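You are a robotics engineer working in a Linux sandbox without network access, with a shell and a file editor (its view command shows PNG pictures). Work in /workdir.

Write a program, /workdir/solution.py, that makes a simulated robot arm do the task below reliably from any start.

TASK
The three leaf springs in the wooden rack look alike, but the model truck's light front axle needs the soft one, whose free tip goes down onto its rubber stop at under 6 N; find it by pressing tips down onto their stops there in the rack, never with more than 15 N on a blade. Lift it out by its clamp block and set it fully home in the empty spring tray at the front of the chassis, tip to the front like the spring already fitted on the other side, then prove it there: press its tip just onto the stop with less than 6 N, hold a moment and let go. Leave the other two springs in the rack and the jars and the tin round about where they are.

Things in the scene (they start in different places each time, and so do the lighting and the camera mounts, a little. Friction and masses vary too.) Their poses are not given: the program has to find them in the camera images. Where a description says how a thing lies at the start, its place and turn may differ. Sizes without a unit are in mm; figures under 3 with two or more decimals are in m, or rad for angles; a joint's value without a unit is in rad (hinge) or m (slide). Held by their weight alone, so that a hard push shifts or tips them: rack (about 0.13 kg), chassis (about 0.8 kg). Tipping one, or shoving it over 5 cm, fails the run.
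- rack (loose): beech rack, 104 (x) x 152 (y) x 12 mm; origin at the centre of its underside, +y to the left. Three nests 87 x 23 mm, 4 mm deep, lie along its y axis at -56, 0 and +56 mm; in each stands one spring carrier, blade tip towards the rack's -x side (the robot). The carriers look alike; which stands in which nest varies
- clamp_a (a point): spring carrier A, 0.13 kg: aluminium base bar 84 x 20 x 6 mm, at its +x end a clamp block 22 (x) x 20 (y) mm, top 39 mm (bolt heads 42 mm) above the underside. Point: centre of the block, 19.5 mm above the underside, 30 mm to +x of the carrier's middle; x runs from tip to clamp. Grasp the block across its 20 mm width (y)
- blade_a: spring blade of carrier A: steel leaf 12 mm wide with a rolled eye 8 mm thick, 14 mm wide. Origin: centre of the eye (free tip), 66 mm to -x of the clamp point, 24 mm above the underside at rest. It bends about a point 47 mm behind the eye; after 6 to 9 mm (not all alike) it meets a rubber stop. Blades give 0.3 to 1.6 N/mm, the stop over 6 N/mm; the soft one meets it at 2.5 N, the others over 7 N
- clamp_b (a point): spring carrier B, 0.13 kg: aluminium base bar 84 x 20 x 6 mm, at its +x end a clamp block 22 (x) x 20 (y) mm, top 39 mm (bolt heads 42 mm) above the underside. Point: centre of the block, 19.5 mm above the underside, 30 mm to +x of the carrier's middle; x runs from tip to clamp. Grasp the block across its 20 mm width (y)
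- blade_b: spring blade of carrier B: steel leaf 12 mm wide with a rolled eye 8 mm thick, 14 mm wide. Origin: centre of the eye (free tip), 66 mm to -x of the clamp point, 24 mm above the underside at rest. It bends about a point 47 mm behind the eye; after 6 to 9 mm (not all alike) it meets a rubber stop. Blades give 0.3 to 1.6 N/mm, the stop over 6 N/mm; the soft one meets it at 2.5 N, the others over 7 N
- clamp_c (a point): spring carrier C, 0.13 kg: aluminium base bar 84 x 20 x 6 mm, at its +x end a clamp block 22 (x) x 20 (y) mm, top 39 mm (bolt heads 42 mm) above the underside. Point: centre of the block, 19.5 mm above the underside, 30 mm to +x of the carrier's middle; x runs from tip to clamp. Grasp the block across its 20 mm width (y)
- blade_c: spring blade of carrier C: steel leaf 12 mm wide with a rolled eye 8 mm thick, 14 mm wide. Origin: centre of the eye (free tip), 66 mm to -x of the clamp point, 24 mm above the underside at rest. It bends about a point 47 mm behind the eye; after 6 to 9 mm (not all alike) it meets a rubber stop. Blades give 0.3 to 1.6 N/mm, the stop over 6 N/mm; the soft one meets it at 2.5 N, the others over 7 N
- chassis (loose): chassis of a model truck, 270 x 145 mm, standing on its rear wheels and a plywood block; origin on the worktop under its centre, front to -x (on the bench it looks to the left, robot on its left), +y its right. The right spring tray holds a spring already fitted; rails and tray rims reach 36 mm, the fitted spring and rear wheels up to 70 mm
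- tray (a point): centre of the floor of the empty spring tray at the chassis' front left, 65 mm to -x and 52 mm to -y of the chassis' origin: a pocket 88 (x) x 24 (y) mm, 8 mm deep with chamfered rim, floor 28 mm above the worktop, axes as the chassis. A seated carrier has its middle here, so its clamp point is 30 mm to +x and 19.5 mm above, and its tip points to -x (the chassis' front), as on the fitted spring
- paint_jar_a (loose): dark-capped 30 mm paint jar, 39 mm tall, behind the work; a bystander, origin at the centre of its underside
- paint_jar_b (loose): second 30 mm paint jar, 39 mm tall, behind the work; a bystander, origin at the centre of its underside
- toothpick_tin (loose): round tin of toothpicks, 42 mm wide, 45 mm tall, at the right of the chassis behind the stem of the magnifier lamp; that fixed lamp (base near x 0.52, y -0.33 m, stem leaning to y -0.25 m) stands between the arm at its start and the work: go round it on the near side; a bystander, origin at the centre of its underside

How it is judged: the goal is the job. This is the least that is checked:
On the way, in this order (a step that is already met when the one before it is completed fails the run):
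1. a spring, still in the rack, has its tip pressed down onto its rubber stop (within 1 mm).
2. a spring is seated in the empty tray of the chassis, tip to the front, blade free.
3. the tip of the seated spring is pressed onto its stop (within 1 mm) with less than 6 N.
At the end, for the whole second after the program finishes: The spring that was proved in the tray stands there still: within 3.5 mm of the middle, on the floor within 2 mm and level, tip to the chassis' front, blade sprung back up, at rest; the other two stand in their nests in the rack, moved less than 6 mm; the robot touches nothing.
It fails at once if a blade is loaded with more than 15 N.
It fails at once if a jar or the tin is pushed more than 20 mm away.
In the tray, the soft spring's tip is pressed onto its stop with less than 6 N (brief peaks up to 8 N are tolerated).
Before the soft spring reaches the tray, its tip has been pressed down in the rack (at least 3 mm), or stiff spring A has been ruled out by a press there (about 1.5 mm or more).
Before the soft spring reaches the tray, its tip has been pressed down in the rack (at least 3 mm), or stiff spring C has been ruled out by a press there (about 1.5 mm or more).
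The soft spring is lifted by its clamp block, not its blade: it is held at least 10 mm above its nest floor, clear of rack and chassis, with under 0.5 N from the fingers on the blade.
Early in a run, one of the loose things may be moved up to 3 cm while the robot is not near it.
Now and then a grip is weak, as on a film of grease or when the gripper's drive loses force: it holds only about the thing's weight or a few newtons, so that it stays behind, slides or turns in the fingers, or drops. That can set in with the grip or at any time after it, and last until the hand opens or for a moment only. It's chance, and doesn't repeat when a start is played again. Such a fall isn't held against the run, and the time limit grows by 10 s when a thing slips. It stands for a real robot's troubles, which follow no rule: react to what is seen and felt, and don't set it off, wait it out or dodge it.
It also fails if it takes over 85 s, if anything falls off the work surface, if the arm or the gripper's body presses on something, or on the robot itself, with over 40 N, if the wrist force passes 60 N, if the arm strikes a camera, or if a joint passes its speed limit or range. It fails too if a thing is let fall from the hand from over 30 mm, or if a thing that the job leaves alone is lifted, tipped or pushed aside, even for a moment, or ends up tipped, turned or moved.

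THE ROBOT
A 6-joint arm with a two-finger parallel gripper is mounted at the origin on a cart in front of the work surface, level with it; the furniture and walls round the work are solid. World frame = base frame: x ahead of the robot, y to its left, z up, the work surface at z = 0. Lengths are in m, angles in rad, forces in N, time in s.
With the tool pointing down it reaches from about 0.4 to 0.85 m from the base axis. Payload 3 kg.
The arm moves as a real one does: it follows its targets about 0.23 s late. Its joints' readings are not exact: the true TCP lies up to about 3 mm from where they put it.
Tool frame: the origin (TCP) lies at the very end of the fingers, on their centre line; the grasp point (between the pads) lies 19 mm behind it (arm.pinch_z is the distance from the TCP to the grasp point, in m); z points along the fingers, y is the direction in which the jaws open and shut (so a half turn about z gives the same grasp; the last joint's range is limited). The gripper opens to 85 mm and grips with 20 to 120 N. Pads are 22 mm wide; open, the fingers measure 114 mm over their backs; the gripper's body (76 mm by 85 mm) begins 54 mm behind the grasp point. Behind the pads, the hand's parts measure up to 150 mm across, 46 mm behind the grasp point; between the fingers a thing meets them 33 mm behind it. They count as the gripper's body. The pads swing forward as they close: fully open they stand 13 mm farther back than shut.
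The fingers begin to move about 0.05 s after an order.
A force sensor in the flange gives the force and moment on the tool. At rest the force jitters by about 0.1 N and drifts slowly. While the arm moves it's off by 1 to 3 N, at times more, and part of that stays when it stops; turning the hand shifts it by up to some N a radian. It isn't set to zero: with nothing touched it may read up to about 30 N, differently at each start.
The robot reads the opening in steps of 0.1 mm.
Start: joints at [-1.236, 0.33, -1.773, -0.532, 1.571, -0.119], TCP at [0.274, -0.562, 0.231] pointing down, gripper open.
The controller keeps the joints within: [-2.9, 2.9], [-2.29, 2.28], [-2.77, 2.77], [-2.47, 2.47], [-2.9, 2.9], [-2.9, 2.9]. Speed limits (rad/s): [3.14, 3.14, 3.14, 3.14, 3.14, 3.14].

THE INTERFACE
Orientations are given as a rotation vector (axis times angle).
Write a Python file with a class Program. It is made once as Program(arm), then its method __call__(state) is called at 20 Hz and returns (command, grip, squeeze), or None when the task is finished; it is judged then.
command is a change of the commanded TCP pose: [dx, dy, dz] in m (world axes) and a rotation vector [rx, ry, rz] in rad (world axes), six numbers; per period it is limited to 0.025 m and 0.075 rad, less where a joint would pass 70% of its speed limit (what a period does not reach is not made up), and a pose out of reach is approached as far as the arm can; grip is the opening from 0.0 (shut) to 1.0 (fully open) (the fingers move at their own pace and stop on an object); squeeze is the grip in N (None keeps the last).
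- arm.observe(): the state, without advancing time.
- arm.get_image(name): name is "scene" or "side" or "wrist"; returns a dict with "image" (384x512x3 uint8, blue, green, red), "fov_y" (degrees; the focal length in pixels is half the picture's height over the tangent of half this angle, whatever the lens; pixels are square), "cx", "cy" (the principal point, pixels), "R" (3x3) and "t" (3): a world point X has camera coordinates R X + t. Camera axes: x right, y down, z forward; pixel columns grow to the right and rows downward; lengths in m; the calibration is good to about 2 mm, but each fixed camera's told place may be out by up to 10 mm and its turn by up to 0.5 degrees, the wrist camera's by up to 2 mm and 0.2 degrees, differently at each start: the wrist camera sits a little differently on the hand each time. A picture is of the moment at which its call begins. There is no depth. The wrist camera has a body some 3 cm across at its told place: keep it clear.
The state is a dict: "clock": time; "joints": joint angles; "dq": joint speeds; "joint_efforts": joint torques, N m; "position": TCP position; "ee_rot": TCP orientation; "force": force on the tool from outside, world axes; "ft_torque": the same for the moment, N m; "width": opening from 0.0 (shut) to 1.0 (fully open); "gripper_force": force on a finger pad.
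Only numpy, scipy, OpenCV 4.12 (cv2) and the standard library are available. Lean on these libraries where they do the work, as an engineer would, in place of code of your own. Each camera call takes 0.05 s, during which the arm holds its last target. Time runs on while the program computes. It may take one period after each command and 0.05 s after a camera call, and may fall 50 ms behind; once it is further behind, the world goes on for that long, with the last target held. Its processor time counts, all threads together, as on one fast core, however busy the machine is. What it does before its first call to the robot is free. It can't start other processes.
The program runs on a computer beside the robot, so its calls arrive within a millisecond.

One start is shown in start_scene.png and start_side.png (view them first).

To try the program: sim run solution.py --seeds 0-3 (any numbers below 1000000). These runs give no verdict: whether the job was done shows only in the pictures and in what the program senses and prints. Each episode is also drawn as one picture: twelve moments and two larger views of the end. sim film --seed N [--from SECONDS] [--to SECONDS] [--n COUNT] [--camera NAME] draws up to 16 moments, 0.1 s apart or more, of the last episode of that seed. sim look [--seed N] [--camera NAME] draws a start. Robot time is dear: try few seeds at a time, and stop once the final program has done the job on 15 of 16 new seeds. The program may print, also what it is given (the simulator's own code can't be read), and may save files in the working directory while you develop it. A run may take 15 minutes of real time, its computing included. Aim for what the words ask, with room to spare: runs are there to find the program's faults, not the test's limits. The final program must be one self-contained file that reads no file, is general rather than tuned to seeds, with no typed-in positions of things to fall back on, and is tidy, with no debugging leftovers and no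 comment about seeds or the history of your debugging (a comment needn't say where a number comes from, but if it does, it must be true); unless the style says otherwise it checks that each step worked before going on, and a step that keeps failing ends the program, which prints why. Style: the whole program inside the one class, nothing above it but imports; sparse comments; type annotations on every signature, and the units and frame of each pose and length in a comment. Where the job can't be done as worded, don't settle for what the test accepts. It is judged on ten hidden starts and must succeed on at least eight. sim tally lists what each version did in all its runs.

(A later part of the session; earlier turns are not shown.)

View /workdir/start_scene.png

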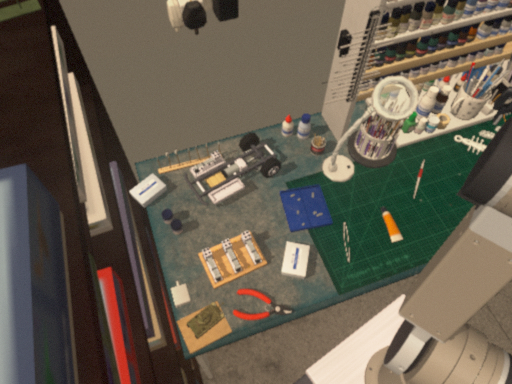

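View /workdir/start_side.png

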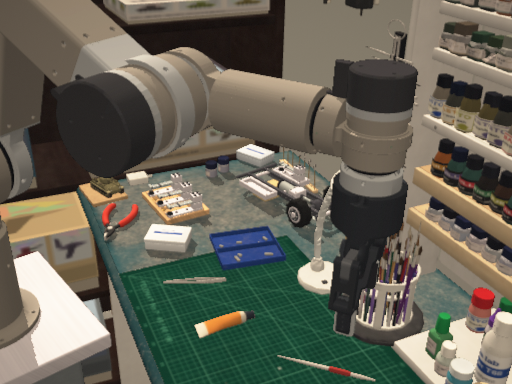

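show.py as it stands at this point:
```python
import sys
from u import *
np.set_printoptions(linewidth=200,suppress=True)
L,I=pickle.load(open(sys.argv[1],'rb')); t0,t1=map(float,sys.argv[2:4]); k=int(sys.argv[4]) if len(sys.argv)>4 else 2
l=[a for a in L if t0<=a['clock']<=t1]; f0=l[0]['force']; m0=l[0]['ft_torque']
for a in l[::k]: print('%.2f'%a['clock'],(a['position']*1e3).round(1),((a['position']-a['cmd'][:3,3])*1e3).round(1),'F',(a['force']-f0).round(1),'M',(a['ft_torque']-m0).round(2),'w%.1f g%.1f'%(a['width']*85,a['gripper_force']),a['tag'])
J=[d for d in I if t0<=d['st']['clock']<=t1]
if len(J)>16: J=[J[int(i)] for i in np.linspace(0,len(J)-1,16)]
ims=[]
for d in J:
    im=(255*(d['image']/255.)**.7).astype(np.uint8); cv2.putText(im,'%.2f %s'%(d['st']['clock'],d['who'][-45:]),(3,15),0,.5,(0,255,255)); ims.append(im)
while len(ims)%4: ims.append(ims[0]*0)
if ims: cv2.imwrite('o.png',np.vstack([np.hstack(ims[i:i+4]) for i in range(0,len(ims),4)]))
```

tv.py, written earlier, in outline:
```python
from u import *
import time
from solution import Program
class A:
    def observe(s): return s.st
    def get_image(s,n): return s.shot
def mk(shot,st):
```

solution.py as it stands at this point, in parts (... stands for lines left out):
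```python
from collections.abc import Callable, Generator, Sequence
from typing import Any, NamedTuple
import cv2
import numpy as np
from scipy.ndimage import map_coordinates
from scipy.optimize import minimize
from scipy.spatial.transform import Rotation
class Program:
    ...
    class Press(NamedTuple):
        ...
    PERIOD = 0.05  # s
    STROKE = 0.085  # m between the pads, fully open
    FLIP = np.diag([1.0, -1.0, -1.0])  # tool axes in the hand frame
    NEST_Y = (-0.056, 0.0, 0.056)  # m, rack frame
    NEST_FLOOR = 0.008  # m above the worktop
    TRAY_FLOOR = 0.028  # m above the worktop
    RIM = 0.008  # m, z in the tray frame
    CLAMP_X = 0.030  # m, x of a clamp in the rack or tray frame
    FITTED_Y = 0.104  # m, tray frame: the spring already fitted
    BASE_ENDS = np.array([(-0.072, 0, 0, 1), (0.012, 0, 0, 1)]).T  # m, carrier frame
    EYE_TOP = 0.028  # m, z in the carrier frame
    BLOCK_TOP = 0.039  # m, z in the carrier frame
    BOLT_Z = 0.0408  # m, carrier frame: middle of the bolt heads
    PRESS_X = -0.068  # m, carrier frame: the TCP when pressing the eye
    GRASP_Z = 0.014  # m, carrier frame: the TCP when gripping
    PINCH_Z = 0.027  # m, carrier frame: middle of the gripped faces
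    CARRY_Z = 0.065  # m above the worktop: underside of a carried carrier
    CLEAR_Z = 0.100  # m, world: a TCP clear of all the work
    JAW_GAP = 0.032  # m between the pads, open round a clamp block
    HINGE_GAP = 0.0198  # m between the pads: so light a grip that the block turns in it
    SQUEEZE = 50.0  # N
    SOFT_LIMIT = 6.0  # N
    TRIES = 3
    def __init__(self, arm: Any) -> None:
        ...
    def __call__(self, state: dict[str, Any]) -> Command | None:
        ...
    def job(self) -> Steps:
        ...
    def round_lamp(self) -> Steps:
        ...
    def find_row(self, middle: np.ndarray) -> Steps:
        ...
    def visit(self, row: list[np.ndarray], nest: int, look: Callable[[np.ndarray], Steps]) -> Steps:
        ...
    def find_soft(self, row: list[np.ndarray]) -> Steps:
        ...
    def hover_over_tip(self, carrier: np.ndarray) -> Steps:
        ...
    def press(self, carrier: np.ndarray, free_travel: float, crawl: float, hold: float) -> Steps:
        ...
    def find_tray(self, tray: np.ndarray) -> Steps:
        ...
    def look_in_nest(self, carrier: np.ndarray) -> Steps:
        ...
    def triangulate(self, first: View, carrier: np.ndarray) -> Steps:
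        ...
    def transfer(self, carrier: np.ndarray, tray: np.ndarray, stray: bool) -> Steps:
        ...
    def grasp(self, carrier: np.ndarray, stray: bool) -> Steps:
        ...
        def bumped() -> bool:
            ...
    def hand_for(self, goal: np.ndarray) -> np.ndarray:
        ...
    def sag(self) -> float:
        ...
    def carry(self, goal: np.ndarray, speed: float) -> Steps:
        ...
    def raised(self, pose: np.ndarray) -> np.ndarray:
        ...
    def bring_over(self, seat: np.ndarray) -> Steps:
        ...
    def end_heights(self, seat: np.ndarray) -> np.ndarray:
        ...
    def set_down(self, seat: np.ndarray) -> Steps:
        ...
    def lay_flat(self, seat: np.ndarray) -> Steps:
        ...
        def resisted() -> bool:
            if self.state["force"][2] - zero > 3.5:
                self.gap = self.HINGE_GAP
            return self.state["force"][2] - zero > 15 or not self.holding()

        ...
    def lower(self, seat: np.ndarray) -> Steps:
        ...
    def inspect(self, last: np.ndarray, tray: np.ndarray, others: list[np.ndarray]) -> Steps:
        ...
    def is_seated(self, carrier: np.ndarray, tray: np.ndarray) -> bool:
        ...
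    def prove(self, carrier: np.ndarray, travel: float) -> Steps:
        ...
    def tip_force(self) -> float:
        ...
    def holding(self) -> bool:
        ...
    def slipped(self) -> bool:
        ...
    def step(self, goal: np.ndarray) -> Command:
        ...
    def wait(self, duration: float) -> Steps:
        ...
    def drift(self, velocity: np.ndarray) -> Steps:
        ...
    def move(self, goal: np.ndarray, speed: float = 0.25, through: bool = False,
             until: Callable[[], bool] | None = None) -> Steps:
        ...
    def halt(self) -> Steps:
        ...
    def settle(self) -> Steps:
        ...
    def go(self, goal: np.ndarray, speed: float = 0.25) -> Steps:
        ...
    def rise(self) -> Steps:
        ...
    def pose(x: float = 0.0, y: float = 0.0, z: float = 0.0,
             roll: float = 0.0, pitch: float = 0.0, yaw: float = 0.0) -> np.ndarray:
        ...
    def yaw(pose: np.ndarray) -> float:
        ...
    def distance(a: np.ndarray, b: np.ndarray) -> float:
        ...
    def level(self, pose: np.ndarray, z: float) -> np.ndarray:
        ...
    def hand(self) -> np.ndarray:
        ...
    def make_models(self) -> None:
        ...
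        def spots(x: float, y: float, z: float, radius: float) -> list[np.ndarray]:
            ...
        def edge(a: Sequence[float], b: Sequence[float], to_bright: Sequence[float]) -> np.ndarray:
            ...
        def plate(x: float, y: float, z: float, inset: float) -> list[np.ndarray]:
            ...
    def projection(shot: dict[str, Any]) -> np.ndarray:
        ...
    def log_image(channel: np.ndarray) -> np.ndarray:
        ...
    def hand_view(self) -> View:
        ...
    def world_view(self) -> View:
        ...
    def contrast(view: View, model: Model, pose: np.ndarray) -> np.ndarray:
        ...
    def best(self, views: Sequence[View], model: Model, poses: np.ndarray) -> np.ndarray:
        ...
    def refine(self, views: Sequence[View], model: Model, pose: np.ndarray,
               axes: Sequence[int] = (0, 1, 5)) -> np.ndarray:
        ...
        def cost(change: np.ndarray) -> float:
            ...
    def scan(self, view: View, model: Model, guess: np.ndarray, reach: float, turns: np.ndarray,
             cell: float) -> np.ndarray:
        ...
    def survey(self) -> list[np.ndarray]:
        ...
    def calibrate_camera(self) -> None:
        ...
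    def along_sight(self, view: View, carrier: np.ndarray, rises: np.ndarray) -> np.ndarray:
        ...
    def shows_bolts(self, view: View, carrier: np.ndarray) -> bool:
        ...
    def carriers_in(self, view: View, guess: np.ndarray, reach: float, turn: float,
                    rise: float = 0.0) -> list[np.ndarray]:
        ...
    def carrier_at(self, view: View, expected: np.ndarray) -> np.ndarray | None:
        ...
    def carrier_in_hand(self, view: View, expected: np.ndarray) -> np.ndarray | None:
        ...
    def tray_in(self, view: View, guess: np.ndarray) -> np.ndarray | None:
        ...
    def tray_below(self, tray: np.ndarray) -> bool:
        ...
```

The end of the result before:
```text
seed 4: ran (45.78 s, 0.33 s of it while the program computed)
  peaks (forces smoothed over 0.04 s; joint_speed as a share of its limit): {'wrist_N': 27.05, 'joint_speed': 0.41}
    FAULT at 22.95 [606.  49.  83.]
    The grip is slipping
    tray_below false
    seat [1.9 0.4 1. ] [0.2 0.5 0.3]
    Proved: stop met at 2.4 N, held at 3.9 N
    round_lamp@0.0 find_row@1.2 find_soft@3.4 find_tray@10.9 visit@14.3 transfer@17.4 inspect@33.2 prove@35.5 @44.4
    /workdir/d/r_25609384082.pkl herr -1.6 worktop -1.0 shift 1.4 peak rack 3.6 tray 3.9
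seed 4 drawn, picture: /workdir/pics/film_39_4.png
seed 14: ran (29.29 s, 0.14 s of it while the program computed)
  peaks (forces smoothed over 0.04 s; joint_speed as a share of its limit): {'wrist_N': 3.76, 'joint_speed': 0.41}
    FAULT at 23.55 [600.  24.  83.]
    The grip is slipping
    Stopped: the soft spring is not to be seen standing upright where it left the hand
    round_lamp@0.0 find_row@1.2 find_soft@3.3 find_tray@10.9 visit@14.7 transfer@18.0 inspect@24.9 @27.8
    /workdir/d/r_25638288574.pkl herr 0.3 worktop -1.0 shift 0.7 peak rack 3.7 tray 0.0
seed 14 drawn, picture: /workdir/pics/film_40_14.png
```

```bash
cd /workdir; python3 show.py d/r_25609384082.pkl 22.9 33 5 | cut -c1-150; python3 show.py d/r_25638288574.pkl 23.3 28 30 | cut -c1-150; python3 -c "
import cv2,numpy as np; cv2.imwrite('o.png',cv2.resize(cv2.imread('o.png'),None,fx=.9,fy=.9))"
```

View /workdir/o.png

```text
22.90 [602.7  50.   83. ] [-21.5   2.6   4.3] F [0. 0. 0.] M [0. 0. 0.] w19.0 g49.7 transfer/transfer/carry/move
23.25 [622.4  47.   83.1] [-5.8  0.5  1.7] F [-1.3  0.8  0.1] M [0.02 0.04 0.  ] w19.9 g0.9 transfer/transfer/bring_over/carry/move
23.55 [627.8  46.1  85. ] [ 5.8 -0.9 -3.4] F [-2.2  1.6 -0.5] M [0.07 0.41 0.04] w19.9 g5.8 transfer/transfer/bring_over/move
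23.80 [624.2  46.2  89.5] [  2.2  -0.8 -14.8] F [-0.4  0.4  0.2] M [0.01 0.03 0.02] w19.9 g4.5 transfer/transfer/bring_over/move
24.05 [621.3  46.4 103.1] [ -0.7  -0.6 -19.7] F [-0.   1.1 -0.2] M [0.01 0.03 0.04] w19.9 g4.5 transfer/transfer/bring_over/move
24.30 [620.3  46.4 119.6] [ -1.6  -0.6 -14.1] F [-0.6  1.  -0.1] M [0.01 0.01 0.03] w19.9 g4.5 transfer/transfer/bring_over/move
24.55 [621.6  46.1 131.5] [-0.3 -0.9 -2.2] F [-0.3  0.8  0. ] M [0.02 0.02 0.02] w19.9 g4.5 transfer/transfer/bring_over/wait
24.85 [626.1  47.8 137.6] [-4.8 -6.4  7.3] F [-0.1  1.1  1.2] M [ 0.03 -0.03  0.04] w19.9 g4.4 transfer/transfer/bring_over/carry/move
25.20 [629.8  52.  137. ] [-13.7 -20.7   1.6] F [-1.   0.9 -0. ] M [-0.01  0.06  0.04] w19.9 g4.5 transfer/transfer/bring_over/carry/move
25.50 [641.7  72.6 136.3] [ 21.8 -29.9  -0.2] F [-0.3 -0.1 -0.4] M [-0.01 -0.03  0.03] w19.9 g4.4 transfer/transfer/find_tray/go/move
25.75 [623.1  99.2 134.2] [ 13.3 -13.2  -2.9] F [-1.4  0.2  0.3] M [0.02 0.07 0.05] w19.9 g4.5 transfer/transfer/find_tray/go/settle
26.00 [611.6 110.8 136.9] [ 1.8 -1.6 -0.1] F [-1.2  1.7  0.5] M [0.04 0.05 0.03] w19.9 g4.5 transfer/transfer/find_tray/go/settle
26.35 [610.  112.  137.5] [-7.8  5.9  0.8] F [-0.1  1.2 -0.5] M [0.01 0.02 0.03] w19.9 g4.5 transfer/transfer/bring_over/carry/move
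26.65 [621.4 106.8 140.2] [-27.9  25.2   4.9] F [-1.5  1.8 -0.4] M [0.06 0.11 0.05] w19.9 g4.5 transfer/transfer/bring_over/carry/move
27.00 [648.6  82.4 136.1] [-4.2  3.5  4.4] F [-0.3  1.7  0.2] M [0.02 0.02 0.05] w19.9 g4.5 transfer/transfer/set_down/carry/move
27.35 [651.3  78.8 129.7] [-1.5 -0.1  5. ] F [-0.2  1.8  1.5] M [0.06 0.02 0.05] w19.9 g4.5 transfer/transfer/set_down/carry/move
27.65 [654.2  78.7 126. ] [ 1.5 -0.2  9.7] F [-1.5  1.2  1. ] M [0.03 0.06 0.03] w19.9 g4.5 transfer/transfer/set_down/carry/move
28.00 [653.6  78.6 116.9] [ 0.8 -0.3  6.3] F [-1.1  0.9  0.8] M [0.01 0.06 0.02] w19.9 g4.5 transfer/transfer/set_down/carry/move
28.30 [653.   78.7 111.5] [ 0.3 -0.3  2.4] F [-0.9  0.6  0.3] M [0.02 0.04 0.04] w19.9 g4.5 transfer/transfer/set_down/settle
28.55 [652.9  78.6 109.9] [ 0.1 -0.3  1.5] F [-0.6  0.2  1. ] M [0.   0.03 0.05] w19.9 g4.5 transfer/transfer/set_down/lay_flat/move
28.80 [652.9  78.6 109. ] [ 0.1 -0.3  3. ] F [-0.7  1.1  0.5] M [0.03 0.03 0.05] w19.9 g4.5 transfer/transfer/set_down/lay_flat/move
29.05 [652.9  78.6 106.7] [ 0.1 -0.3  4.2] F [-0.4  1.9  0.8] M [0.06 0.02 0.02] w19.9 g4.5 transfer/transfer/set_down/lay_flat/move
29.30 [652.9  78.6 103.4] [ 0.1 -0.3  3.8] F [-0.7  0.3  0.5] M [0.02 0.04 0.02] w19.9 g4.5 transfer/transfer/set_down/lay_flat/move
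29.55 [652.9  78.6 100.4] [0.1 0.5 2.8] F [-1.1  0.8  0.2] M [0.02 0.06 0.04] w19.9 g4.5 transfer/transfer/set_down/lay_flat/move
29.80 [652.8  77.8  98.4] [0.  3.5 2.9] F [-0.5  1.5 -0. ] M [0.02 0.05 0.04] w19.9 g4.5 transfer/transfer/set_down/lay_flat/move
30.05 [652.9  74.2  96.2] [0.1 3.6 3.2] F [-0.8  1.6  0.4] M [0.03 0.04 0.03] w19.9 g4.5 transfer/transfer/set_down/lay_flat/move
30.30 [653.   70.6  93.8] [0.1 3.5 3.6] F [-0.5  2.2  0.5] M [0.03 0.05 0.03] w19.9 g0.5 transfer/transfer/set_down/lay_flat/move
30.55 [653.   67.1  91.1] [0.1 3.3 3.9] F [-1.2  2.3  1.5] M [0.07 0.04 0.03] w19.9 g0.0 transfer/transfer/set_down/lay_flat/move
30.80 [653.   63.8  88. ] [0.1 3.1 4.2] F [-0.8  1.7  2.2] M [0.03 0.03 0.04] w19.9 g0.0 transfer/transfer/set_down/lay_flat/move
31.05 [653.   60.7  84.7] [0.1 2.9 4.4] F [-0.7  1.6  1.1] M [0.04 0.05 0.04] w19.9 g0.0 transfer/transfer/set_down/lay_flat/move
31.30 [653.   57.8  81.1] [0.1 2.6 4.6] F [-0.9  1.7  1.7] M [0.06 0.06 0.02] w19.9 g0.0 transfer/transfer/set_down/lay_flat/move
31.55 [653.   55.1  77.3] [0.1 2.3 4.9] F [-1.1  0.7  1.6] M [0.01 0.04 0.03] w19.9 g0.0 transfer/transfer/set_down/lay_flat/move
31.80 [653.   52.8  73.3] [0.1 2.  5.1] F [-1.1  1.7  0.6] M [0.04 0.05 0.04] w19.9 g0.0 transfer/transfer/set_down/lay_flat/move
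32.05 [653.   50.6  69.1] [0.1 1.7 5.3] F [-1.2  1.2  2.4] M [0.02 0.07 0.04] w19.9 g0.0 transfer/transfer/set_down/lay_flat/move
32.30 [654.   49.2  66.1] [0. 0. 0.] F [-4.3  4.8 19. ] M [0.64 0.91 0.  ] w19.9 g9.1 transfer/transfer/set_down/lay_flat/halt
32.60 [654.5  49.1  65.5] [ 0.6 -0.1 -0.1] F [-1.3  3.   4.3] M [0.26 0.16 0.03] w31.6 g1.6 transfer/transfer/wait
32.85 [653.7  49.1  64.7] [-0.2 -0.1 -4.2] F [-2.8  2.1 13.9] M [0.15 0.62 0.03] w32.0 g6.0 transfer/transfer/rise/move
23.30 [580.   29.7  82.8] [-24.3  11.    4.2] F [0. 0. 0.] M [0. 0. 0.] w18.9 g49.7 transfer/transfer/carry/move
24.95 [618.2  17.5  97.8] [  9.8 -21.5  -6.2] F [0.9 0.3 1.1] M [-0.01  0.02  0.07] w32.0 g0.0 inspect/go/move
26.50 [609.8  33.3 142.7] [-1.8  4.  -2.3] F [0.5 0.2 1.7] M [-0.03  0.02  0.07] w32.0 g0.0 inspect/go/settle
```

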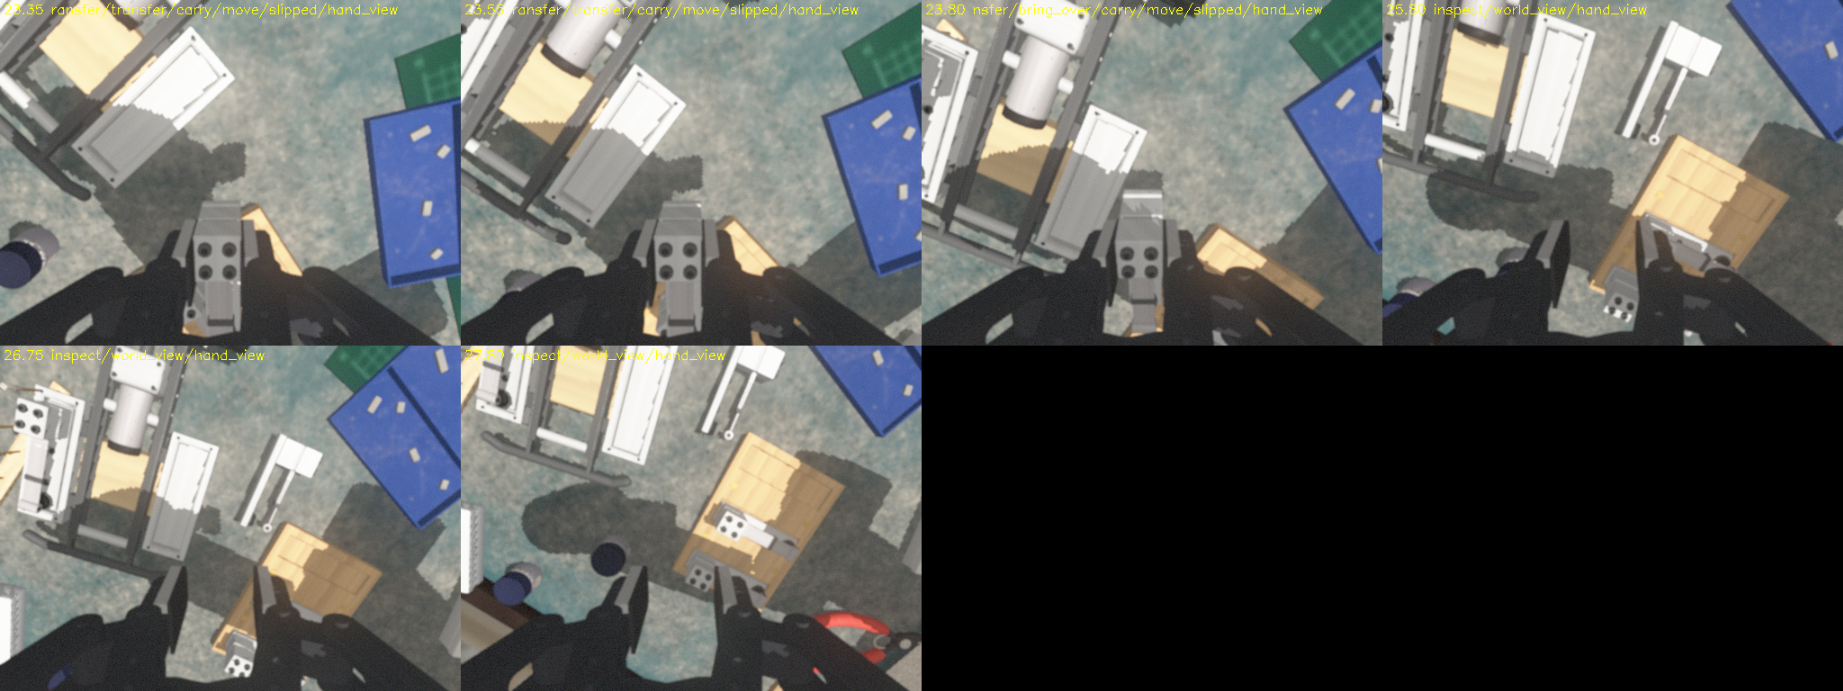

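```bash
cd /workdir; sed -i 's/- zero > 15 or not/- zero > 10 or not/' solution.py; awk 'length>120{print FILENAME": "FNR}' solution.py; sed -n 20,440p solution.py
```

```text
    """

    Command = tuple[np.ndarray, float, float]
    Steps = Generator[Command, None, Any]
    # A log image and the 3x4 projection of points (m, world or hand frame) into it.
    View = tuple[np.ndarray, np.ndarray]
    # Probes (m, the thing's own frame) either side of its edges: [bright/dark, feature, sample, xyz].
    Model = np.ndarray

    class Press(NamedTuple):
        on_stop: bool
        force: float  # N on meeting the stop, or on giving up
        travel: float  # m the tip had gone down by then
        touch: float  # m, world z of the TCP at first touch
        held: float  # N at the end of the hold

    PERIOD = 0.05  # s
    STROKE = 0.085  # m between the pads, fully open
    FLIP = np.diag([1.0, -1.0, -1.0])  # tool axes in the hand frame

    NEST_Y = (-0.056, 0.0, 0.056)  # m, rack frame
    NEST_FLOOR = 0.008  # m above the worktop
    TRAY_FLOOR = 0.028  # m above the worktop
    RIM = 0.008  # m, z in the tray frame
    CLAMP_X = 0.030  # m, x of a clamp in the rack or tray frame
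    FITTED_Y = 0.104  # m, tray frame: the spring already fitted
    BASE_ENDS = np.array([(-0.072, 0, 0, 1), (0.012, 0, 0, 1)]).T  # m, carrier frame
    EYE_TOP = 0.028  # m, z in the carrier frame
    BLOCK_TOP = 0.039  # m, z in the carrier frame
    BOLT_Z = 0.0408  # m, carrier frame: middle of the bolt heads
    PRESS_X = -0.068  # m, carrier frame: the TCP when pressing the eye
    GRASP_Z = 0.014  # m, carrier frame: the TCP when gripping
    PINCH_Z = 0.027  # m, carrier frame: middle of the gripped faces
    CARRY_Z = 0.065  # m above the worktop: underside of a carried carrier
    CLEAR_Z = 0.100  # m, world: a TCP clear of all the work
    JAW_GAP = 0.032  # m between the pads, open round a clamp block
    HINGE_GAP = 0.0198  # m between the pads: so light a grip that the block turns in it

    SQUEEZE = 50.0  # N
    SOFT_LIMIT = 6.0  # N
    TRIES = 3

    def __init__(self, arm: Any) -> None:
        self.arm = arm
        self.make_models()
        self.state = arm.observe()
        self.target = self.hand()  # commanded pose of the hand
        self.gap = 0.0  # m between the pads, as ordered
        self.worktop = 0.0  # m, world z of the worktop as the arm feels it
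        self.camera_shift = np.eye(4)  # hand frame: from true to as the wrist camera sees it
        self.height_error = 0.0  # m, world z: triangulated minus felt
        self.held = np.eye(4)  # hand frame: pose of the held carrier
        self.held_error = np.eye(4)  # hand frame: from that pose to the one seen
        self.firm = True
        self.ticks = 0
        self.steps = self.job()

    def __call__(self, state: dict[str, Any]) -> Command | None:
        self.state = state
        try:
            return next(self.steps, None)
        except RuntimeError as reason:
            print(f"Stopped: {reason}")
            return None

    # The job

    def job(self) -> Steps:
        rack, tray = self.survey()
        yield from self.round_lamp()
        row = yield from self.find_row(rack @ self.pose(self.CLAMP_X, 0, self.NEST_FLOOR))
        soft, travel = yield from self.find_soft(row)
        tray = yield from self.find_tray(tray)
        yield from self.visit(row, soft, self.look_in_nest)
        carrier = row.pop(soft)
        for attempt in range(self.TRIES + 1):
            last, tray = yield from self.transfer(carrier, tray, stray=attempt > 0)
            fitted = tray @ self.pose(self.CLAMP_X, self.FITTED_Y)
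            carrier, tray = yield from self.inspect(last, tray, row + [fitted])
            if self.is_seated(carrier, tray):
                yield from self.prove(self.level(carrier, tray[2, 3]), travel)
                return
            print("The spring is not seated: taking it again")
        raise RuntimeError("the spring could not be seated in the tray")

    def round_lamp(self) -> Steps:
        """Swings past the lamp on the near side; waypoints in m, world."""
        yield from self.move(self.pose(0.33, -0.30, 0.25, yaw=-0.6), 0.42, through=True)
        yield from self.move(self.pose(0.41, -0.10, 0.22, yaw=-0.2), 0.42, through=True)

    def find_row(self, middle: np.ndarray) -> Steps:
        """Returns the poses of the rack's three carriers, given roughly the middle one's."""
        yield from self.rise()
        for attempt in range(self.TRIES):
            yield from self.go(middle @ self.pose(-0.04, 0, 0.11 + 0.04 * attempt))
            self.calibrate_camera()
            found = self.carriers_in(self.world_view(), middle, 0.11, 0.5)
            for centre in found:
                nests = [centre @ self.pose(0, y) for y in self.NEST_Y]
                row = [seen for nest in nests for seen in found if self.distance(seen, nest) < 0.008]
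                if len(row) == len(nests):
                    return row
        raise RuntimeError("the three springs in the rack were not found")

    def visit(self, row: list[np.ndarray], nest: int, look: Callable[[np.ndarray], Steps]) -> Steps:
        """Updates a carrier's pose by a close look, and the whole row's if the rack has moved."""
        for _ in range(self.TRIES):
            seen = yield from look(row[nest])
            if seen is not None:
                row[nest] = seen
                return
            row[:] = yield from self.find_row(row[1])
        raise RuntimeError("a spring in the rack is not where it was seen")

    def find_soft(self, row: list[np.ndarray]) -> Steps:
        """Returns the soft spring's nest and its tip's travel (m) to the stop."""
        for nest in 2 * list(range(len(row))):
            yield from self.visit(row, nest, self.hover_over_tip)
            press = yield from self.press(row[nest], 0.0055, 0.001, 0.0)
            print(f"Nest {nest}: {press.force:.1f} N at {press.travel * 1000:.1f} mm, "
                  f"{'on' if press.on_stop else 'short of'} the stop")
            if press.travel > 0.002:
                floor = press.touch - self.EYE_TOP
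                self.worktop = floor - self.NEST_FLOOR
                row[:] = [self.level(carrier, floor) for carrier in row]
            if press.on_stop and press.force < 0.75 * self.SOFT_LIMIT:
                return nest, press.travel
        raise RuntimeError("no tip went down onto its stop at under 6 N")

    def hover_over_tip(self, carrier: np.ndarray) -> Steps:
        """Brings the shut fingers over a blade's eye; returns the carrier's pose if it is there."""
        self.gap = 0.0
        hover = carrier @ self.pose(self.PRESS_X, 0, self.EYE_TOP + 0.012)
        if self.target[2, 3] > hover[2, 3] + 0.01:
            yield from self.move(hover @ self.pose(z=0.03))
        yield from self.go(hover, 0.15)
        return self.carrier_at(self.world_view(), carrier)

    def press(self, carrier: np.ndarray, free_travel: float, crawl: float, hold: float) -> Steps:
        """Presses a tip until its stop is felt or it bears over 6 N, holds (s) and lets go.

        Beyond free_travel (m) it moves at crawl (m/s). Returns a Press.
        """
        touch = top = carrier[2, 3] + self.EYE_TOP  # m, world z
        eye = carrier @ self.pose(self.PRESS_X, 0, self.EYE_TOP)
        # Straight down, the elbow would stand still, stick and then jump into the stiff stop.
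        # A path slanting towards the base keeps it sliding.
        outward = np.r_[eye[:2, 3], 0] / np.linalg.norm(eye[:2, 3])  # world frame
        yield from self.move(self.pose(*(0.008 * outward + (0, 0, 0.012))) @ eye, 0.03)
        yield from self.move(self.pose(*(0.001 * outward + (0, 0, 0.005))) @ eye, 0.016, through=True)
        wrist_zero = self.state["force"][2]
        samples = []  # force (N) and world z (m) over the first 4 mm of bending
        stiffness = np.inf  # N/m
        while True:
            z, force = self.state["position"][2], self.tip_force()
            if force > 0.06 and (not samples or samples[0][1] - z < 0.004):
                samples.append((force, z))
                touch = samples[0][1]
                if touch - z > 0.0015:
                    slope, touch = np.polyfit(*np.transpose(samples), 1)
                    stiffness = -1 / slope
            travel = touch - z if samples else 0.0
            on_stop = travel > 0.004 and force > 1.1 * stiffness * travel + 0.3
            blocked = self.state["force"][2] - wrist_zero > force + 5
            missed = travel > 0.011 or (not samples and z < top - 0.005)
            if on_stop or force > self.SOFT_LIMIT or blocked or missed:
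                break
            speed = np.clip((free_travel - travel) / 0.45, crawl, 0.006)
            yield from self.drift(-speed * (0.12 * outward + (0, 0, 1)))
        for _ in range(round(hold / self.PERIOD)):
            if self.tip_force() < self.SOFT_LIMIT:
                yield self.step(self.target)
        held = self.tip_force()
        yield from self.move(self.level(self.target, top + 0.012), 0.05)
        yield from self.wait(0.2)
        return self.Press(on_stop, stiffness * travel if on_stop else force, travel, touch, held)

    def find_tray(self, tray: np.ndarray) -> Steps:
        """Returns the empty tray's pose, given it roughly."""
        tray = self.level(tray, self.worktop + self.TRAY_FLOOR)
        yield from self.rise()
        aside, height = (-0.035, 0.11) if self.holding() else (0.0, 0.08)  # m, tray frame
        for attempt in range(self.TRIES):
            yield from self.go(tray @ self.pose(-0.04, aside, height + 0.02 * attempt))
            seen = self.tray_in(self.world_view(), tray)
            if seen is not None:
                if self.distance(seen, tray) < 0.015:
                    return seen
                tray = seen
        raise RuntimeError("the empty tray was not found")

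    def look_in_nest(self, carrier: np.ndarray) -> Steps:
        """Returns the carrier's pose if it is there; its known height calibrates the triangulation."""
        self.gap = self.JAW_GAP
        yield from self.go(carrier @ self.pose(-0.06, 0, 0.09))
        view = self.world_view()
        seen = self.carrier_at(view, carrier)
        if seen is not None:
            located = yield from self.triangulate(view, seen)
            self.height_error += located[2, 3] - seen[2, 3]
        return seen

    def triangulate(self, first: View, carrier: np.ndarray) -> Steps:
        """Takes a second view from over the clamp; returns the carrier's pose with height and tilt."""
        yield from self.go(self.level(carrier, max(carrier[2, 3] + 0.07, self.CLEAR_Z - 0.02)))
        views = [first, self.world_view()]
        tilts = np.array([self.pose(z=self.BOLT_Z, pitch=pitch) @ self.pose(z=-self.BOLT_Z)
                          for pitch in np.arange(-0.3, 0.31, 0.03)])
        poses = (self.along_sight(first, carrier, np.arange(-0.015, 0.0151, 0.001))[:, None] @ tilts)
        pose = self.refine(views, self.carrier_model, self.best(views, self.carrier_model, poses), range(6))
        return self.pose(z=-self.height_error) @ pose

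    def transfer(self, carrier: np.ndarray, tray: np.ndarray, stray: bool) -> Steps:
        """Takes the carrier to the tray, or back if it slips early; returns both last known poses."""
        if (yield from self.grasp(carrier, stray)):
            origin, seat = self.level(carrier, carrier[2, 3]), tray @ self.pose(self.CLAMP_X)
            lifted = yield from self.carry(self.raised(origin), 0.09)
            if lifted:
                yield from self.carry(self.raised(seat), 0.2)
            if not self.firm and self.distance(self.hand(), origin) < self.distance(self.hand(), seat):
                seat = origin
                if lifted:
                    yield from self.bring_over(seat)
            else:
                yield from self.bring_over(seat)
                if self.holding() and not self.tray_below(tray):
                    tray = yield from self.find_tray(tray)
                    seat = tray @ self.pose(self.CLAMP_X)
                    yield from self.bring_over(seat)
            yield from self.set_down(seat)
            carrier = self.hand() @ self.held
        self.gap = self.JAW_GAP
        yield from self.wait(0.4)
        yield from self.rise()
        return carrier, tray

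    def grasp(self, carrier: np.ndarray, stray: bool) -> Steps:
        """Grips the clamp block; returns whether it is held. A stray carrier may stand in a tight spot."""
        block = carrier @ self.pose(z=self.PINCH_Z)
        grip = self.level(block, block[2, 3] - self.PINCH_Z + self.GRASP_Z)
        self.gap = 0.026 + 0.025 * abs(carrier[2, 1]) if stray else self.JAW_GAP
        yield from self.go(grip @ self.pose(z=0.034))
        zero = self.state["force"][2]

        def bumped() -> bool:
            return self.state["force"][2] - zero > 4.5

        if not (yield from self.move(grip, 0.013 if stray else 0.04, until=bumped)):
            yield from self.halt()
            if self.hand()[2, 3] > (carrier @ self.pose(z=self.BLOCK_TOP))[2, 3] - 0.0015:
                return False
        yield from self.settle()
        self.gap = 0.0
        yield from self.wait(0.45)
        if not self.holding():
            return False
        x, _, z = (np.linalg.inv(self.hand()) @ carrier)[:3, 3]  # m, hand frame
        self.held, self.firm = self.pose(x, 0, z, pitch=-np.arcsin(carrier[2, 0])), True
        view = self.hand_view()
        offsets = np.linspace(-0.005, 0.005, 11)  # m, carrier frame
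        poses = self.held @ np.array([self.pose(x, 0, z) for x in offsets for z in offsets])
        seen = self.refine([view], self.carrier_model, self.best([view], self.carrier_model, poses), (0, 1, 2))
        self.held_error = seen @ np.linalg.inv(self.held)
        return self.shows_bolts(view, seen)

    def hand_for(self, goal: np.ndarray) -> np.ndarray:
        """The hand pose that puts the held carrier at a level pose, or a loose one's tip just inside it."""
        if self.firm:
            return goal @ np.linalg.inv(self.held)
        ends = self.held @ self.BASE_ENDS  # m, hand frame
        return goal @ self.pose(self.BASE_ENDS[0, 0] - ends[0, 0] + 0.012 * self.sag(), 0, -ends[2].min())

    def sag(self) -> float:
        """How far (rad) the held carrier has turned tip down in the fingers."""
        return float(np.arcsin(self.held[2, 0]))

    def carry(self, goal: np.ndarray, speed: float) -> Steps:
        """Moves the held carrier to a pose at speed (m/s); returns False as soon as it slips."""
        if (yield from self.move(self.hand_for(goal), speed, until=self.slipped)):
            return True
        yield from self.halt()
        return False

    def raised(self, pose: np.ndarray) -> np.ndarray:
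        return self.level(pose, self.worktop + self.CARRY_Z)

    def bring_over(self, seat: np.ndarray) -> Steps:
        """Carries on to above a seat, first lifting a carrier that has sagged in the fingers."""
        while self.holding():
            short = -self.end_heights(self.raised(seat)).min()  # m below the carrying height
            if short > 0.012:
                yield from self.move(self.pose(z=short) @ self.target, 0.08)
                yield from self.wait(0.25)
            elif (yield from self.carry(self.raised(seat), 0.2)):
                return

    def end_heights(self, seat: np.ndarray) -> np.ndarray:
        """Heights (m) of the two ends of the held carrier's base above a seat."""
        return (self.hand() @ self.held @ self.BASE_ENDS)[2] - seat[2, 3]

    def set_down(self, seat: np.ndarray) -> Steps:
        """Lowers the held carrier into the seat below it until it rests there."""
        while self.holding() and (self.firm or self.end_heights(seat).min() > self.RIM):
            if (yield from self.carry(seat @ self.pose(z=self.RIM + 0.003), 0.035)):
                yield from self.settle()
                break
        if self.holding() and not self.firm and self.sag() > 0.08:
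            yield from self.lay_flat(seat)
        yield from self.lower(seat)

    def lay_flat(self, seat: np.ndarray) -> Steps:
        """Stands a sagging carrier's tip in the seat and swings the clamp end down about it."""
        zero = self.state["force"][2]

        def resisted() -> bool:
            if self.state["force"][2] - zero > 3.5:
                self.gap = self.HINGE_GAP
            return self.state["force"][2] - zero > 10 or not self.holding()

        pinch = self.pose(z=self.PINCH_Z)
        going = yield from self.move(self.hand_for(seat), 0.015, until=resisted)
        while going and self.sag() > 0.04:
            self.held = self.held @ pinch @ self.pose(pitch=0.04) @ np.linalg.inv(pinch)
            going = yield from self.move(self.hand_for(seat), 0.02, through=True, until=resisted)
        yield from self.wait(0.3) if going else self.halt()

    def lower(self, seat: np.ndarray) -> Steps:
        zero = self.state["force"][2]
        while self.holding() and self.state["force"][2] - zero < 3.0:
            self.slipped()
            low, high = np.sort(self.end_heights(seat))
            if high < (-0.004 if self.firm else 0.0015) or self.target[2, 3] < seat[2, 3] + self.RIM:
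                return
            speed = np.clip((low - 0.0005) / 0.45, 0.002 if self.firm else 0.007, 0.008)
            yield from self.drift(np.array([0, 0, -speed]))

    def inspect(self, last: np.ndarray, tray: np.ndarray, others: list[np.ndarray]) -> Steps:
        """Looks round the soft carrier's last known pose; returns its pose and the tray's."""
        guess = self.level(last, self.worktop + self.RIM * 2)
        for back, height, reach in ((0.065, 0.095, 0.07), (0.02, 0.13, 0.12), (0.1, 0.15, 0.16)):  # m
            yield from self.go(guess @ self.pose(-back, 0, height))
            view = self.world_view()
            found = [seen for seen in self.carriers_in(view, guess, reach, np.pi, 0.024)
                     if self.contrast(view, self.carrier_model, seen)[4] > 0.15
                     and min(self.distance(seen, other) for other in others) > 0.016]
            if found:
                seen = self.tray_in(view, tray) if self.distance(last, tray) < 0.04 else None
                carrier = yield from self.triangulate(view, found[0])
                return carrier, tray if seen is None else seen
        raise RuntimeError("the soft spring is not to be seen standing upright where it left the hand")

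    def is_seated(self, carrier: np.ndarray, tray: np.ndarray) -> bool:
        middle = np.linalg.inv(tray) @ carrier @ self.pose(-self.CLAMP_X, 0, self.PINCH_Z)  # tray frame
        ends = (carrier @ self.BASE_ENDS)[2] - tray[2, 3]
        return np.abs(middle[:2, 3]).max() < 0.003 and ends.mean() < 0.0022 and abs(self.yaw(middle)) < 0.1

    def prove(self, carrier: np.ndarray, travel: float) -> Steps:
        """Presses the seated spring onto its stop, which its tip met after travel (m) in the rack."""
        for _ in range(self.TRIES):
            seen = yield from self.hover_over_tip(carrier)
            press = yield from self.press(carrier if seen is None else seen, travel - 0.0004, 0.00025, 1.0)
            if press.on_stop and press.force < press.held < self.SOFT_LIMIT:
                break
            print(f"The proving press ended at {press.held:.1f} N, {press.travel * 1000:.1f} mm down: not good")
        else:
            yield from self.rise()
            raise RuntimeError("the seated spring's tip did not rest on its stop at under 6 N")
        yield from self.rise()
        yield from self.settle()
        if self.carrier_at(self.world_view(), carrier) is None:
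            raise RuntimeError("the spring did not stay in the tray")
        print(f"Proved: stop met at {press.force:.1f} N, held at {press.held:.1f} N")

    # Touch

    def tip_force(self) -> float:
        """Force (N) on the shut fingertips: the two pads share it, and do not drift like the wrist."""
        return 2 * self.state["gripper_force"]

    def holding(self) -> bool:
        return 0.016 < self.state["width"] * self.STROKE < 0.025

    def slipped(self) -> bool:
        """Whether the grip has just gone weak or the carrier has moved in it; updates its pose."""
        self.ticks += 1
        slip = not self.holding() or (self.firm and self.state["gripper_force"] < self.SQUEEZE / 4)
        if self.holding() and self.ticks % 3 == 0:
            view, expected = self.hand_view(), self.held_error @ self.held
            if not self.shows_bolts(view, expected):
                seen = self.carrier_in_hand(view, expected)
                if seen is not None:
                    if np.abs((seen - expected) @ self.BASE_ENDS).max() > 0.002:
                        self.held, slip = np.linalg.inv(self.held_error) @ seen, True
                elif self.sag() < 0.7:
                    # With its bolts out of sight, it hangs from the top of the block.
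                    self.held, slip = self.pose(pitch=-0.82) @ self.pose(z=-self.PINCH_Z), True
        if slip and self.firm:
            print("The grip is slipping")
            self.firm = False
        return slip

    # Motion

    def step(self, goal: np.ndarray) -> Command:
        turn = Rotation.from_matrix(goal[:3, :3] @ self.target[:3, :3].T).as_rotvec()
        change = np.r_[goal[:3, 3] - self.target[:3, 3], turn]
        self.target = goal
        return change, self.gap / self.STROKE, self.SQUEEZE

    def wait(self, duration: float) -> Steps:
        for _ in range(round(duration / self.PERIOD)):
            yield self.step(self.target)

    def drift(self, velocity: np.ndarray) -> Steps:
        """One period at a velocity (m/s, world frame)."""
        yield self.step(self.pose(*(velocity * self.PERIOD)) @ self.target)

    def move(self, goal: np.ndarray, speed: float = 0.25, through: bool = False,
             until: Callable[[], bool] | None = None) -> Steps:
        """Moves the hand straight to a pose at speed (m/s); returns False if until() cut it short."""
        start = self.target
```

```bash
cd /workdir; python3 - <<'E'
s=open('solution.py').read()
def rep(a,b):
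    global s
    assert s.count(a)==1,(s.count(a),a); s=s.replace(a,b)
rep("    TRIES = 3","    RACK_LIMIT = 11.0  # N, well under the 15 N that a blade may bear\n    TRIES = 3")
rep("self.press(row[nest], 0.0055, 0.001, 0.0)","self.press(row[nest], self.RACK_LIMIT, 0.0053, 0.0008, 0.0)")
rep("press.force < 0.75 * self.SOFT_LIMIT","press.force < self.SOFT_LIMIT")
rep("carrier: np.ndarray, free_travel: float,","carrier: np.ndarray, limit: float, free_travel: float,")
rep("or it bears over 6 N, holds (s)","or the limit (N) is reached, holds (s)")
rep("force > 1.1 * stiffness * travel + 0.3","force > 1.06 * stiffness * travel + 0.4")
rep("if on_stop or force > self.SOFT_LIMIT or","if on_stop or force > limit or")
rep("            if self.tip_force() < self.SOFT_LIMIT:","            if self.tip_force() < limit:")
rep('''            press = yield from self.press(carrier if seen is None else seen, travel - 0.0004, 0.00025, 1.0)
''','''            carrier = carrier if seen is None else seen
            press = yield from self.press(carrier, self.SOFT_LIMIT, travel - 0.0004, 0.00025, 1.0)
''')
rep("yield from self.wait(0.3) if going else self.halt()","yield from (self.wait(0.3) if going else self.halt())")
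rep("poses = (self.along_sight(first, carrier, np.arange(-0.015, 0.0151, 0.001))[:, None] @ tilts)","poses = self.along_sight(first, carrier, np.arange(-0.015, 0.0151, 0.001))[:, None] @ tilts")
rep("        guess = self.level(last, self.worktop + self.RIM * 2)\n","        guess = self.level(last, self.worktop + 0.016)  # m, world z: between worktop and tray rim\n")
rep("(0.1, 0.15, 0.16)):  # m","(0.1, 0.15, 0.16)):  # m, from the guess")
rep("        self.firm = True\n        self.ticks","        self.firm = True  # no slip since the last grasp\n        self.ticks")
open('solution.py','w').write(s)
E
awk 'length>120{print FILENAME": "FNR}' solution.py; cat solution.py rec.py > t.py; sim run t.py --seeds 0,5,11 | grep -v drawn
python3 - <<'E'
from tv import *
for fn in sorted(glob.glob('d/r_*'))[-3:]:
    L,I=pickle.load(open(fn,'rb')); out=[]
    for key in ('find_row','look_in_nest/world'):
        d=[d for d in I if key in d['who'] and 'world_view' in d['who']][0]; P=mk(d,d['st']); P.camera_shift=d['shift']; v=P.world_view()
        if not out: g=P.level(P.hand()@P.pose(.04),.007)
        out.append(sorted([f(c)[:2]+f(c)[5:] for c in P.carriers_in(v,g,.11,.5)][:3],key=lambda a:a[1]))
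    print(*out,sep='\n')
    F=np.array([2*a['gripper_force'] if 'find_soft/press' in a['tag'] else 0 for a in L]); print('peaks',[round(F[i],1) for i in range(20,len(F)-20) if F[i]>2 and F[i]==F[i-20:i+20].max()])
E
```

```text
seed 0: ran (59.92 s, 0.12 s of it while the program computed)
  peaks (forces smoothed over 0.04 s; joint_speed as a share of its limit): {'wrist_N': 11.41, 'joint_speed': 0.33}
  printed:
    Nest 0: 8.0 N at 8.8 mm, on the stop
    Nest 1: 9.8 N at 7.0 mm, on the stop
    Nest 2: 2.5 N at 7.6 mm, on the stop
    seat [0.7 0.2 0.2] [0.2 0.6 0.3]
    Proved: stop met at 2.4 N, held at 3.9 N
    round_lamp@0.0 find_row@1.2 find_soft@3.5 find_tray@28.9 visit@32.5 transfer@36.0 inspect@48.2 prove@50.3 @58.5
    /workdir/d/r_25927561465.pkl herr 0.9 worktop -0.8 shift 0.6 peak rack 11.4 tray 3.9
seed 5: ran (60.86 s, 0.31 s of it while the program computed)
  peaks (forces smoothed over 0.04 s; joint_speed as a share of its limit): {'wrist_N': 11.4, 'joint_speed': 0.36}
  printed:
    Nest 0: 8.0 N at 8.8 mm, on the stop
    Nest 1: 9.7 N at 6.9 mm, on the stop
    Nest 2: 2.4 N at 7.5 mm, on the stop
    seat [ 0.5 -0.2  0. ] [-0.3  0.3 -0.4]
    Proved: stop met at 2.4 N, held at 4.2 N
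    round_lamp@0.0 find_row@1.2 find_soft@3.3 find_tray@29.1 visit@32.8 transfer@36.1 inspect@48.4 prove@50.6 @59.5
    /workdir/d/r_25933120640.pkl herr -0.6 worktop -0.9 shift 1.1 peak rack 11.3 tray 4.2
seed 11: ran (60.33 s, 0.17 s of it while the program computed)
  peaks (forces smoothed over 0.04 s; joint_speed as a share of its limit): {'wrist_N': 11.27, 'joint_speed': 0.36}
  printed:
    Nest 0: 9.7 N at 6.9 mm, on the stop
    Nest 1: 8.1 N at 8.8 mm, on the stop
    Nest 2: 2.4 N at 7.5 mm, on the stop
    seat [ 0.9 -0.5  0.7] [0.1 0.8 0. ]
    Proved: stop met at 2.4 N, held at 4.1 N
    round_lamp@0.0 find_row@1.2 find_soft@3.5 find_tray@29.4 visit@32.9 transfer@36.1 inspect@48.4 prove@50.4 @59.0
    /workdir/d/r_25936805192.pkl herr -0.8 worktop -0.7 shift 0.6 peak rack 11.3 tray 4.1
3 run
[[513.8, 114.2, -8.1], [521.2, 171.3, -8.0], [529.4, 227.0, -7.2]]
[[512.6, 114.3, -7.2], [521.1, 170.9, -7.1], [529.3, 226.7, -7.1]]
peaks [np.float64(9.4), np.float64(11.4), np.float64(3.9)]
[[528.5, 61.9, -3.5], [531.3, 117.7, -3.6], [534.7, 172.3, -3.1]]
[[527.3, 62.2, -5.2], [530.8, 118.0, -3.3], [534.3, 172.5, -2.6]]
peaks [np.float64(9.4), np.float64(11.3), np.float64(3.4)]
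[[577.6, 83.1, -11.7], [589.3, 138.3, -11.4], [599.3, 193.7, -11.2]]
[[576.7, 83.4, -13.0], [588.6, 138.5, -10.5], [598.9, 194.1, -10.2]]
peaks [np.float64(11.3), np.float64(9.3), np.float64(3.6)]
```

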